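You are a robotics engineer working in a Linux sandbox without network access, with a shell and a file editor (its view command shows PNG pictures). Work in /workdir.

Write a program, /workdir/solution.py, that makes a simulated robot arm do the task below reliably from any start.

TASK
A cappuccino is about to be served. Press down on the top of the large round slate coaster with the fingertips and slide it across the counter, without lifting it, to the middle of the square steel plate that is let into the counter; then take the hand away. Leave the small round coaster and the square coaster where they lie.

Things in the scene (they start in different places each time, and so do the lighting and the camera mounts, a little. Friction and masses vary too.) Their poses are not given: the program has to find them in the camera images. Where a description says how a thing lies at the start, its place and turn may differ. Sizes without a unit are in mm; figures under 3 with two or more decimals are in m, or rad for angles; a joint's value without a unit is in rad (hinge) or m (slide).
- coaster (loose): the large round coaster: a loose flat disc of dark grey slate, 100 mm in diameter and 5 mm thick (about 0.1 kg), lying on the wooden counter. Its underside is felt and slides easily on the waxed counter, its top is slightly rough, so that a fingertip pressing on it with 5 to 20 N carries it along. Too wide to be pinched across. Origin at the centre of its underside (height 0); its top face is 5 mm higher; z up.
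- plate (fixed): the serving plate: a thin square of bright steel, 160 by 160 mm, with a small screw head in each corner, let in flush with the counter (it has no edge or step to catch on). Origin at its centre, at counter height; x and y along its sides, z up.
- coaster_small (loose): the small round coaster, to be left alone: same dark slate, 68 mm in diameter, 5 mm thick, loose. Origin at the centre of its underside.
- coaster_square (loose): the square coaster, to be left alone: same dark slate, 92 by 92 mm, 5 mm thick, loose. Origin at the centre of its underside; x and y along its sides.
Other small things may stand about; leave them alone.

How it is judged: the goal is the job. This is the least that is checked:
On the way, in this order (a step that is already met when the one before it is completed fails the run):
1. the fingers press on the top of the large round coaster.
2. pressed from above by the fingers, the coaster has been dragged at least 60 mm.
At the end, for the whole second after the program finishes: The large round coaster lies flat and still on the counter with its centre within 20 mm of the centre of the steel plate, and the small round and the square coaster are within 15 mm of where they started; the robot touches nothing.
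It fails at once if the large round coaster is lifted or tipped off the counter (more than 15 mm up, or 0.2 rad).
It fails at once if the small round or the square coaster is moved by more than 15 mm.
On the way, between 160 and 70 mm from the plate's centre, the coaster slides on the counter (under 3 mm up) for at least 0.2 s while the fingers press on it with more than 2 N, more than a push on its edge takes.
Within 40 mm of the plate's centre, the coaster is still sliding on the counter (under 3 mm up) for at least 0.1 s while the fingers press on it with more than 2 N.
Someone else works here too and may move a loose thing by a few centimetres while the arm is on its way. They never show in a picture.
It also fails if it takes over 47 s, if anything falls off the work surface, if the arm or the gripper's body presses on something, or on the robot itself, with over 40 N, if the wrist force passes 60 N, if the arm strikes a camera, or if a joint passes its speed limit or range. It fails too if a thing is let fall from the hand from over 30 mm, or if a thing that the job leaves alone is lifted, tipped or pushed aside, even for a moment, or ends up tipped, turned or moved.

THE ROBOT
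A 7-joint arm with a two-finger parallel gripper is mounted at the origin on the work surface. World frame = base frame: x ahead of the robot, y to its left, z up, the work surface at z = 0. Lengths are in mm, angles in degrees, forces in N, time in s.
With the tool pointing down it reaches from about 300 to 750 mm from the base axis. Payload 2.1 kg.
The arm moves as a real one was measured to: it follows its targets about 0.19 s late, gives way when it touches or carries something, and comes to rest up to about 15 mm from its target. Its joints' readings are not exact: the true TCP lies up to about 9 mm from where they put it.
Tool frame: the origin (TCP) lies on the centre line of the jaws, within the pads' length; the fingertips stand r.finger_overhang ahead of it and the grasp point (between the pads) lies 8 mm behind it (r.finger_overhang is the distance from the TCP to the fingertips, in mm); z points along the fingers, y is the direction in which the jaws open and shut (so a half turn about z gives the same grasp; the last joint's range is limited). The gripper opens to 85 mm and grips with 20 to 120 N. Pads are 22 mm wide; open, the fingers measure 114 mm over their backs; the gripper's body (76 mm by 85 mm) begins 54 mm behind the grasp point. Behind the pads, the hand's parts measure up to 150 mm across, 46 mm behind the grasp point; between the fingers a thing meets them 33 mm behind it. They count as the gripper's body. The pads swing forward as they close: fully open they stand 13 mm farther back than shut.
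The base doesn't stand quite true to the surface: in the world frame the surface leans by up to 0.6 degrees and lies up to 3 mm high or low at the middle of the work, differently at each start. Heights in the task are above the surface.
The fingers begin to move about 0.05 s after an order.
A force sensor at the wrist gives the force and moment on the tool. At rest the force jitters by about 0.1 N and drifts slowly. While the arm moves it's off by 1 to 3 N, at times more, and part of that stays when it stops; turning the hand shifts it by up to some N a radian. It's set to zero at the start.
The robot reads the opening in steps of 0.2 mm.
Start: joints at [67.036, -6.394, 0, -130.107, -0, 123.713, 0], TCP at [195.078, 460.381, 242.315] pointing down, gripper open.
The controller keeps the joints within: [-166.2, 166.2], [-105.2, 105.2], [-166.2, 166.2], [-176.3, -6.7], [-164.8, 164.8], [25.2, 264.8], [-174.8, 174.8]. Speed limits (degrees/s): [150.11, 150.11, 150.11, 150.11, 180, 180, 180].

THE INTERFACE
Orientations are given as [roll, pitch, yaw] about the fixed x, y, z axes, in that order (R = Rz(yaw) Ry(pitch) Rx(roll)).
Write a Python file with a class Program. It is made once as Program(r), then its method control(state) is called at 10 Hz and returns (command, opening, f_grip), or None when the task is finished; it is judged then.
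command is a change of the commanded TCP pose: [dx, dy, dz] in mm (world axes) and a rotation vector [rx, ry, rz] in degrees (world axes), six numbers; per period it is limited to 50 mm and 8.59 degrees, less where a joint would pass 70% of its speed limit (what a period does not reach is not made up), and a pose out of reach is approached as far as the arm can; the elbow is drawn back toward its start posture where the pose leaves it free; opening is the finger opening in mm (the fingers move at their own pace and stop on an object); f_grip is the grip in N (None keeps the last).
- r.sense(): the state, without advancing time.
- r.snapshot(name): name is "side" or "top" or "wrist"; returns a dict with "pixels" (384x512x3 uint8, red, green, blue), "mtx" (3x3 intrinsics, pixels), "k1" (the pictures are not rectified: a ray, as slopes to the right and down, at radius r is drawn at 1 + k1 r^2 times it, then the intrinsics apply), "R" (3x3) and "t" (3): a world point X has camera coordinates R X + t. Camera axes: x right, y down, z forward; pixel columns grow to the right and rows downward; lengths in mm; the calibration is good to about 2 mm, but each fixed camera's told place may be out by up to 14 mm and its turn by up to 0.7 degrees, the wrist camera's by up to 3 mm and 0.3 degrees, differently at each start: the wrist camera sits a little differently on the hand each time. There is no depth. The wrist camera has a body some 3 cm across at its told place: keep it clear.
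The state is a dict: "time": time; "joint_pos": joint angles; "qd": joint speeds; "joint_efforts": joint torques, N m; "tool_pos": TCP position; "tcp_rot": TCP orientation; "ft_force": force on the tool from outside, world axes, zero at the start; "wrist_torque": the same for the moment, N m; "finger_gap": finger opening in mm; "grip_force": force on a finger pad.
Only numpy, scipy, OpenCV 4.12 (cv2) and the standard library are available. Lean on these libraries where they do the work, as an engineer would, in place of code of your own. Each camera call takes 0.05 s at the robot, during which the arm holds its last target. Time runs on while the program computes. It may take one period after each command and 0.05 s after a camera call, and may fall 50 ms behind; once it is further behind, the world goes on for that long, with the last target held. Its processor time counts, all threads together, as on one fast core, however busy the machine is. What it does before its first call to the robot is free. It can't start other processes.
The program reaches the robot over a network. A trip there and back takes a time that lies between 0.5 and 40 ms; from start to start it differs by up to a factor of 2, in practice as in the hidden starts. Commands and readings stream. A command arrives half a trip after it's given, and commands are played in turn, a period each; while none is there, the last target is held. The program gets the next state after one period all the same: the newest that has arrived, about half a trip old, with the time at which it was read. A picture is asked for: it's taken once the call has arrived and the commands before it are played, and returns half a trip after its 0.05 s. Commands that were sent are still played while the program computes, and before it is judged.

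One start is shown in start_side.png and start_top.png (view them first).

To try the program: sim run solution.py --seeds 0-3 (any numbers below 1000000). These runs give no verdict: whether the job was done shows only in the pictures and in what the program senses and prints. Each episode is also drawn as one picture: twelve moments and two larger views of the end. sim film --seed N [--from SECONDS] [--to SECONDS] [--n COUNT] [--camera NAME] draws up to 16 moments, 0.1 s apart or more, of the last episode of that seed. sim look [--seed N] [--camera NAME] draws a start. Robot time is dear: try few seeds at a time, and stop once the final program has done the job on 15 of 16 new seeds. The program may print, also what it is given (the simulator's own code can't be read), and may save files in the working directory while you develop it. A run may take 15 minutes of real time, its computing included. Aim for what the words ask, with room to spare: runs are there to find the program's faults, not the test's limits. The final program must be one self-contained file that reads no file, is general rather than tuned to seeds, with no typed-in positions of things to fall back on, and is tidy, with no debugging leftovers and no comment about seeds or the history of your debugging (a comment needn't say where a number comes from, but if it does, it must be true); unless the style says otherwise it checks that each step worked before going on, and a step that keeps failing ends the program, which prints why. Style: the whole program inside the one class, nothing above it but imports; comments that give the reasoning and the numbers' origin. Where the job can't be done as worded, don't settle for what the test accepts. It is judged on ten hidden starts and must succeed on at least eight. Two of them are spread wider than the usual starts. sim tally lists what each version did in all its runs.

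View /workdir/start_side.png

View /workdir/start_top.png

```bash
cd /workdir; ls -la; sim --help; sim run --help; sim look --help; sim film --help; nproc
```

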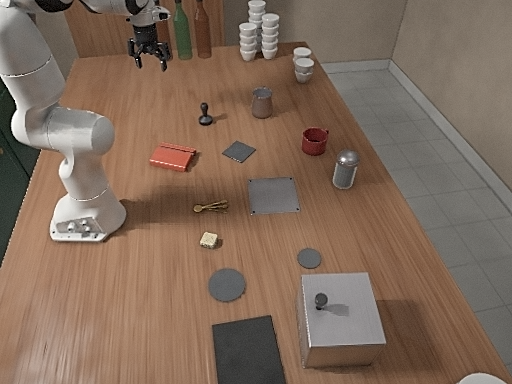

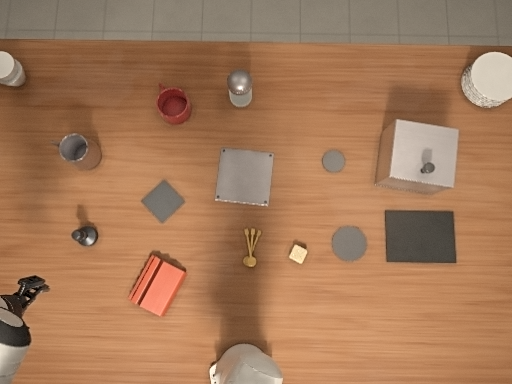

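```text
total 528
drwxr-xr-x  3 agent agent   4096 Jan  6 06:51 .
drwxr-xr-x 23 root  root    4096 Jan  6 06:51 ..
drwxr-xr-x  2 agent agent   4096 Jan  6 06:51 pics
-rw-r--r--  1 agent agent 284869 Jan  1  1970 start_side.png
-rw-r--r--  1 agent agent 238511 Jan  1  1970 start_top.png
usage: sim [-h] {run,look,film,tally} ...

positional arguments:
  {run,look,film,tally}

options:
  -h, --help            show this help message and exit
usage: sim run [-h] [--seeds SEEDS] [--film] program

positional arguments:
  program

options:
  -h, --help     show this help message and exit
  --seeds SEEDS
  --film
usage: sim look [-h] [--seed SEED] [--camera CAMERA]

options:
  -h, --help       show this help message and exit
  --seed SEED
  --camera CAMERA
usage: sim film [-h] [--seed SEED] [--from START] [--to STOP] [--n N]
                [--camera CAMERA]

options:
  -h, --help       show this help message and exit
  --seed SEED
  --from START
  --to STOP
  --n N
  --camera CAMERA
4
```

```bash
cd /workdir; for s in 1 2 3 4 5 6 7 8 9 10 11 12; do sim look --seed $s --camera top; done; sim look --seed 1 --camera wrist; sim look --seed 1 --camera side; ls pics; python3 -c "import cv2,scipy;print(cv2.__version__)"; sim tally
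```

```text
picture: /workdir/pics/look_1.png
picture: /workdir/pics/look_2.png
picture: /workdir/pics/look_3.png
picture: /workdir/pics/look_4.png
picture: /workdir/pics/look_5.png
picture: /workdir/pics/look_6.png
picture: /workdir/pics/look_7.png
picture: /workdir/pics/look_8.png
picture: /workdir/pics/look_9.png
picture: /workdir/pics/look_10.png
picture: /workdir/pics/look_11.png
picture: /workdir/pics/look_12.png
picture: /workdir/pics/look_13.png
picture: /workdir/pics/look_14.png
look_1.png
look_10.png
look_11.png
look_12.png
look_13.png
look_14.png
look_2.png
look_3.png
look_4.png
look_5.png
look_6.png
look_7.png
look_8.png
look_9.png
4.12.0
no runs yet
```

```bash
cd /workdir; python3 -c "
import cv2,numpy as np
im=[cv2.imread(f'pics/look_{i}.png') for i in range(1,15)]
print([i.shape for i in im])
cv2.imwrite('m.png',np.vstack([np.hstack(im[i*3:i*3+3]) for i in range(4)]))
cv2.imwrite('m2.png',np.hstack(im[12:]))
"
```

View /workdir/m.png

View /workdir/m2.png

```text
[(384, 512, 3), (384, 512, 3), (384, 512, 3), (384, 512, 3), (384, 512, 3), (384, 512, 3), (384, 512, 3), (384, 512, 3), (384, 512, 3), (384, 512, 3), (384, 512, 3), (384, 512, 3), (384, 512, 3), (384, 512, 3)]
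```

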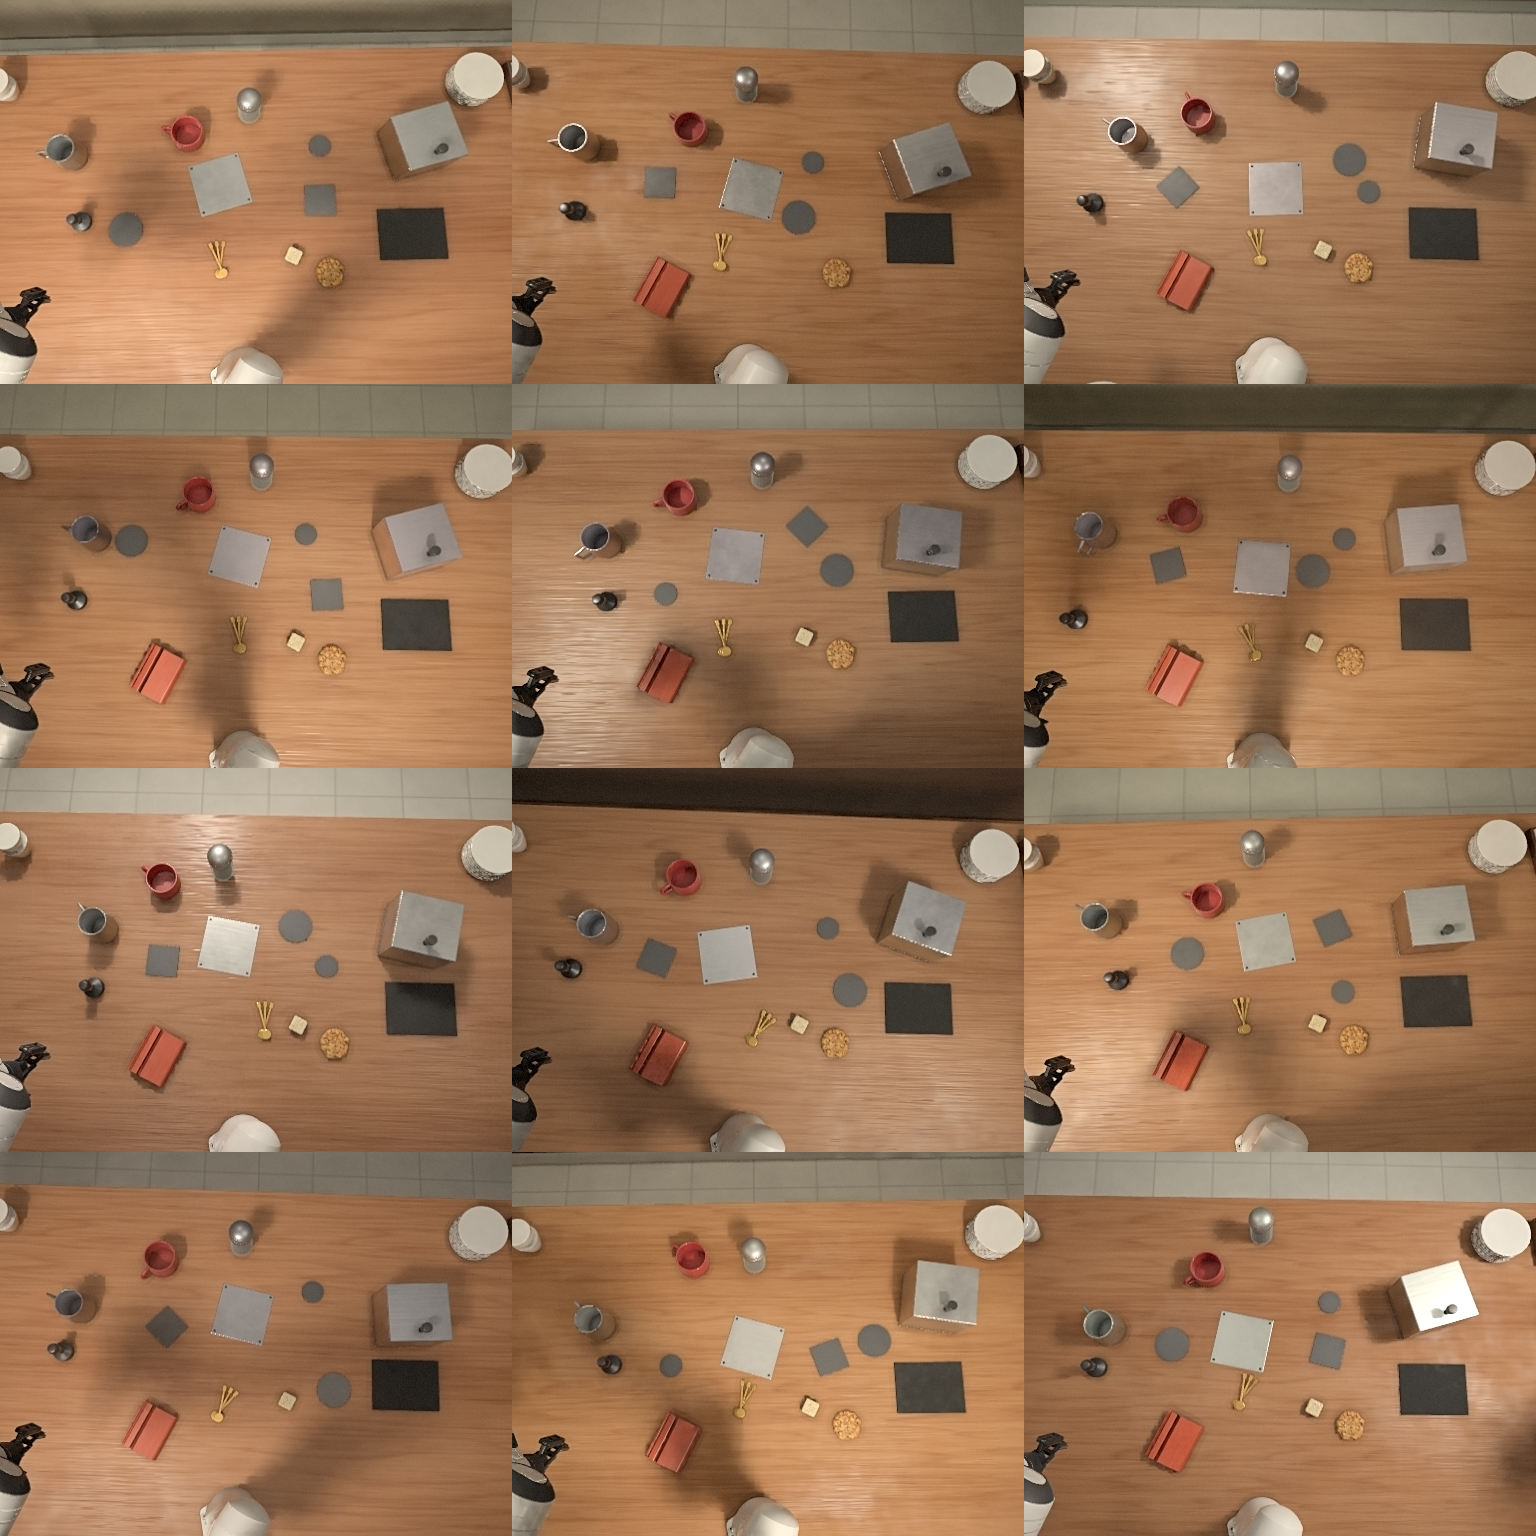

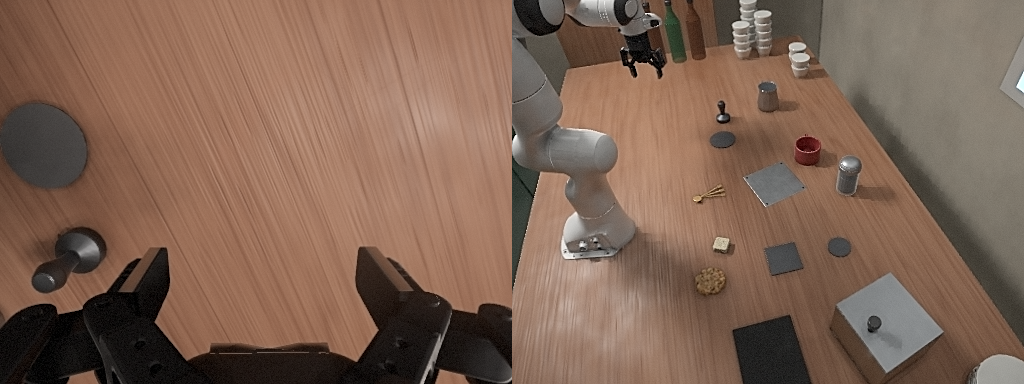

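```bash
cd /workdir; mkdir -p d; cat > probe.py <<'E'
import numpy as np, pickle, time, os
class Program:
    def __init__(s,r):
        s.r=r
        print([a for a in dir(r) if not a.startswith('_')], r.finger_overhang)
    def control(s,st):
        d={n:s.r.snapshot(n) for n in('top','side','wrist')}
        d['st']=st
        n=len(os.listdir('/workdir/d'))
        pickle.dump(d,open(f'/workdir/d/s{n:03d}.pkl','wb'))
        if n==0:
            print(st)
            for k in('top','side','wrist'):
                c=d[k];print(k,c['mtx'],c['k1'],c['R'],-c['R'].T@c['t'])
        return None
E
time sim run probe.py --seeds 0-23 | head -80; ls d
```

```text
seed 0: ran (1.56 s)
  peaks (forces smoothed over 0.04 s; joint_speed as a share of its limit): {'wrist_N': 0.03, 'joint_speed': 0.0}
  printed:
    ['PlanningError', 'finger_overhang', 'sense', 'snapshot'] 11.0
seed 1: ran (1.54 s)
  peaks (forces smoothed over 0.04 s; joint_speed as a share of its limit): {'wrist_N': 0.03, 'joint_speed': 0.0}
  printed:
    ['PlanningError', 'finger_overhang', 'sense', 'snapshot'] 11.0
seed 2: ran (1.57 s)
  peaks (forces smoothed over 0.04 s; joint_speed as a share of its limit): {'wrist_N': 0.03, 'joint_speed': 0.0}
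  printed:
    ['PlanningError', 'finger_overhang', 'sense', 'snapshot'] 11.0
    {'time': 0.0, 'joint_pos': array([ 6.70365341e+01, -6.27766116e+00,  2.59903138e-04, -1.30128691e+02,
           -2.46117373e-04,  1.23722960e+02,  7.04933717e-05]), 'qd': array([ 0.12951073,  0.06926831,  0.11417018, -0.15767176,  0.09385502,
            0.05168634,  0.01846751]), 'joint_efforts': array([-8.23525338e-02, -2.71465222e+01, -1.93987460e-01,  2.30814262e+01,
            6.72930137e-01,  2.45179689e+00,  2.27766744e-02]), 'tool_pos': array([194.95850738, 460.11267405, 241.14391929]), 'tcp_rot': array([1.79999767e+02, 1.28070153e-01, 6.70368586e+01]), 'ft_force': array([0., 0., 0.]), 'wrist_torque': array([ 0.00083823,  0.0043731 , -0.00238175]), 'grip_force': 0.0, 'finger_gap': 85.491}
    top [[400.24010347   0.         251.45202576]
     [  0.         400.24010347 187.8940338 ]
     [  0.           0.           1.        ]] -0.008655662042037226 [[ 0.01305986 -0.9997411   0.01863272]
     [-0.98347354 -0.01620816 -0.18032497]
     [ 0.18058028 -0.01596977 -0.98343059]] [ 311.03235413  -14.62446339 1191.38819344]
    side [[361.65596546   0.         261.59036206]
     [  0.         361.65596546 194.51360672]
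     [  0.           0.           1.        ]] -0.05423303334801363 [[ 0.96586233 -0.25872303  0.01312829]
     [-0.18483648 -0.72376502 -0.66483056]
     [ 0.18150878  0.6397082  -0.74687883]] [ 324.65984707 -770.90955269  895.87238304]
    wrist [[315.87134801   0.         253.5054941 ]
     [  0.         315.87134801 191.95349851]
     [  0.           0.           1.        ]] -0.011398337911356063 [[-9.20587627e-01  3.90535560e-01 -6.30412848e-04]
     [ 3.75276966e-01  8.85063909e-01  2.75370796e-01]
     [ 1.08100044e-01  2.53266369e-01 -9.61337884e-01]] [174.09288624 394.54576986 372.98031383]
seed 3: ran (1.56 s)
  peaks (forces smoothed over 0.04 s; joint_speed as a share of its limit): {'wrist_N': 0.05, 'joint_speed': 0.0}
  printed:
    ['PlanningError', 'finger_overhang', 'sense', 'snapshot'] 11.0
seed 4: ran (1.52 s)
  peaks (forces smoothed over 0.04 s; joint_speed as a share of its limit): {'wrist_N': 0.04, 'joint_speed': 0.0}
  printed:
    ['PlanningError', 'finger_overhang', 'sense', 'snapshot'] 11.0
seed 5: ran (1.56 s)
  peaks (forces smoothed over 0.04 s; joint_speed as a share of its limit): {'wrist_N': 0.03, 'joint_speed': 0.0}
  printed:
    ['PlanningError', 'finger_overhang', 'sense', 'snapshot'] 11.0
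seed 6: ran (1.56 s)
  peaks (forces smoothed over 0.04 s; joint_speed as a share of its limit): {'wrist_N': 0.03, 'joint_speed': 0.0}
  printed:
    ['PlanningError', 'finger_overhang', 'sense', 'snapshot'] 11.0
seed 7: ran (1.53 s)
  peaks (forces smoothed over 0.04 s; joint_speed as a share of its limit): {'wrist_N': 0.04, 'joint_speed': 0.0}
  printed:
    ['PlanningError', 'finger_overhang', 'sense', 'snapshot'] 11.0
seed 8: ran (1.53 s)
  peaks (forces smoothed over 0.04 s; joint_speed as a share of its limit): {'wrist_N': 0.03, 'joint_speed': 0.0}
  printed:
    ['PlanningError', 'finger_overhang', 'sense', 'snapshot'] 11.0
seed 9: ran (1.55 s)
  peaks (forces smoothed over 0.04 s; joint_speed as a share of its limit): {'wrist_N': 0.02, 'joint_speed': 0.0}
  printed:
    ['PlanningError', 'finger_overhang', 'sense', 'snapshot'] 11.0
seed 10: ran (1.55 s)
  peaks (forces smoothed over 0.04 s; joint_speed as a share of its limit): {'wrist_N': 0.03, 'joint_speed': 0.0}
  printed:
    ['PlanningError', 'finger_overhang', 'sense', 'snapshot'] 11.0
seed 11: ran (1.54 s)
  peaks (forces smoothed over 0.04 s; joint_speed as a share of its limit): {'wrist_N': 0.04, 'joint_speed': 0.0}
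  printed:
    ['PlanningError', 'finger_overhang', 'sense', 'snapshot'] 11.0
seed 12: ran (1.57 s)
  peaks (forces smoothed over 0.04 s; joint_speed as a share of its limit): {'wrist_N': 0.04, 'joint_speed': 0.0}
  printed:
    ['PlanningError', 'finger_overhang', 'sense', 'snapshot'] 11.0
seed 13: ran (1.53 s)
  peaks (forces smoothed over 0.04 s; joint_speed as a share of its limit): {'wrist_N': 0.03, 'joint_speed': 0.0}
  printed:
    ['PlanningError', 'finger_overhang', 'sense', 'snapshot'] 11.0
seed 14: ran (1.52 s)
  peaks (forces smoothed over 0.04 s; joint_speed as a share of its limit): {'wrist_N': 0.04, 'joint_speed': 0.0}
  printed:
    ['PlanningError', 'finger_overhang', 'sense', 'snapshot'] 11.0
seed 15: ran (1.52 s)
s000.pkl
s001.pkl
s002.pkl
s003.pkl
s004.pkl
s005.pkl
s006.pkl
s007.pkl
s008.pkl
s009.pkl
s010.pkl
s011.pkl
s012.pkl
s013.pkl
s014.pkl
s015.pkl

real	0m18.168s
user	0m0.039s
sys	0m0.004s
```

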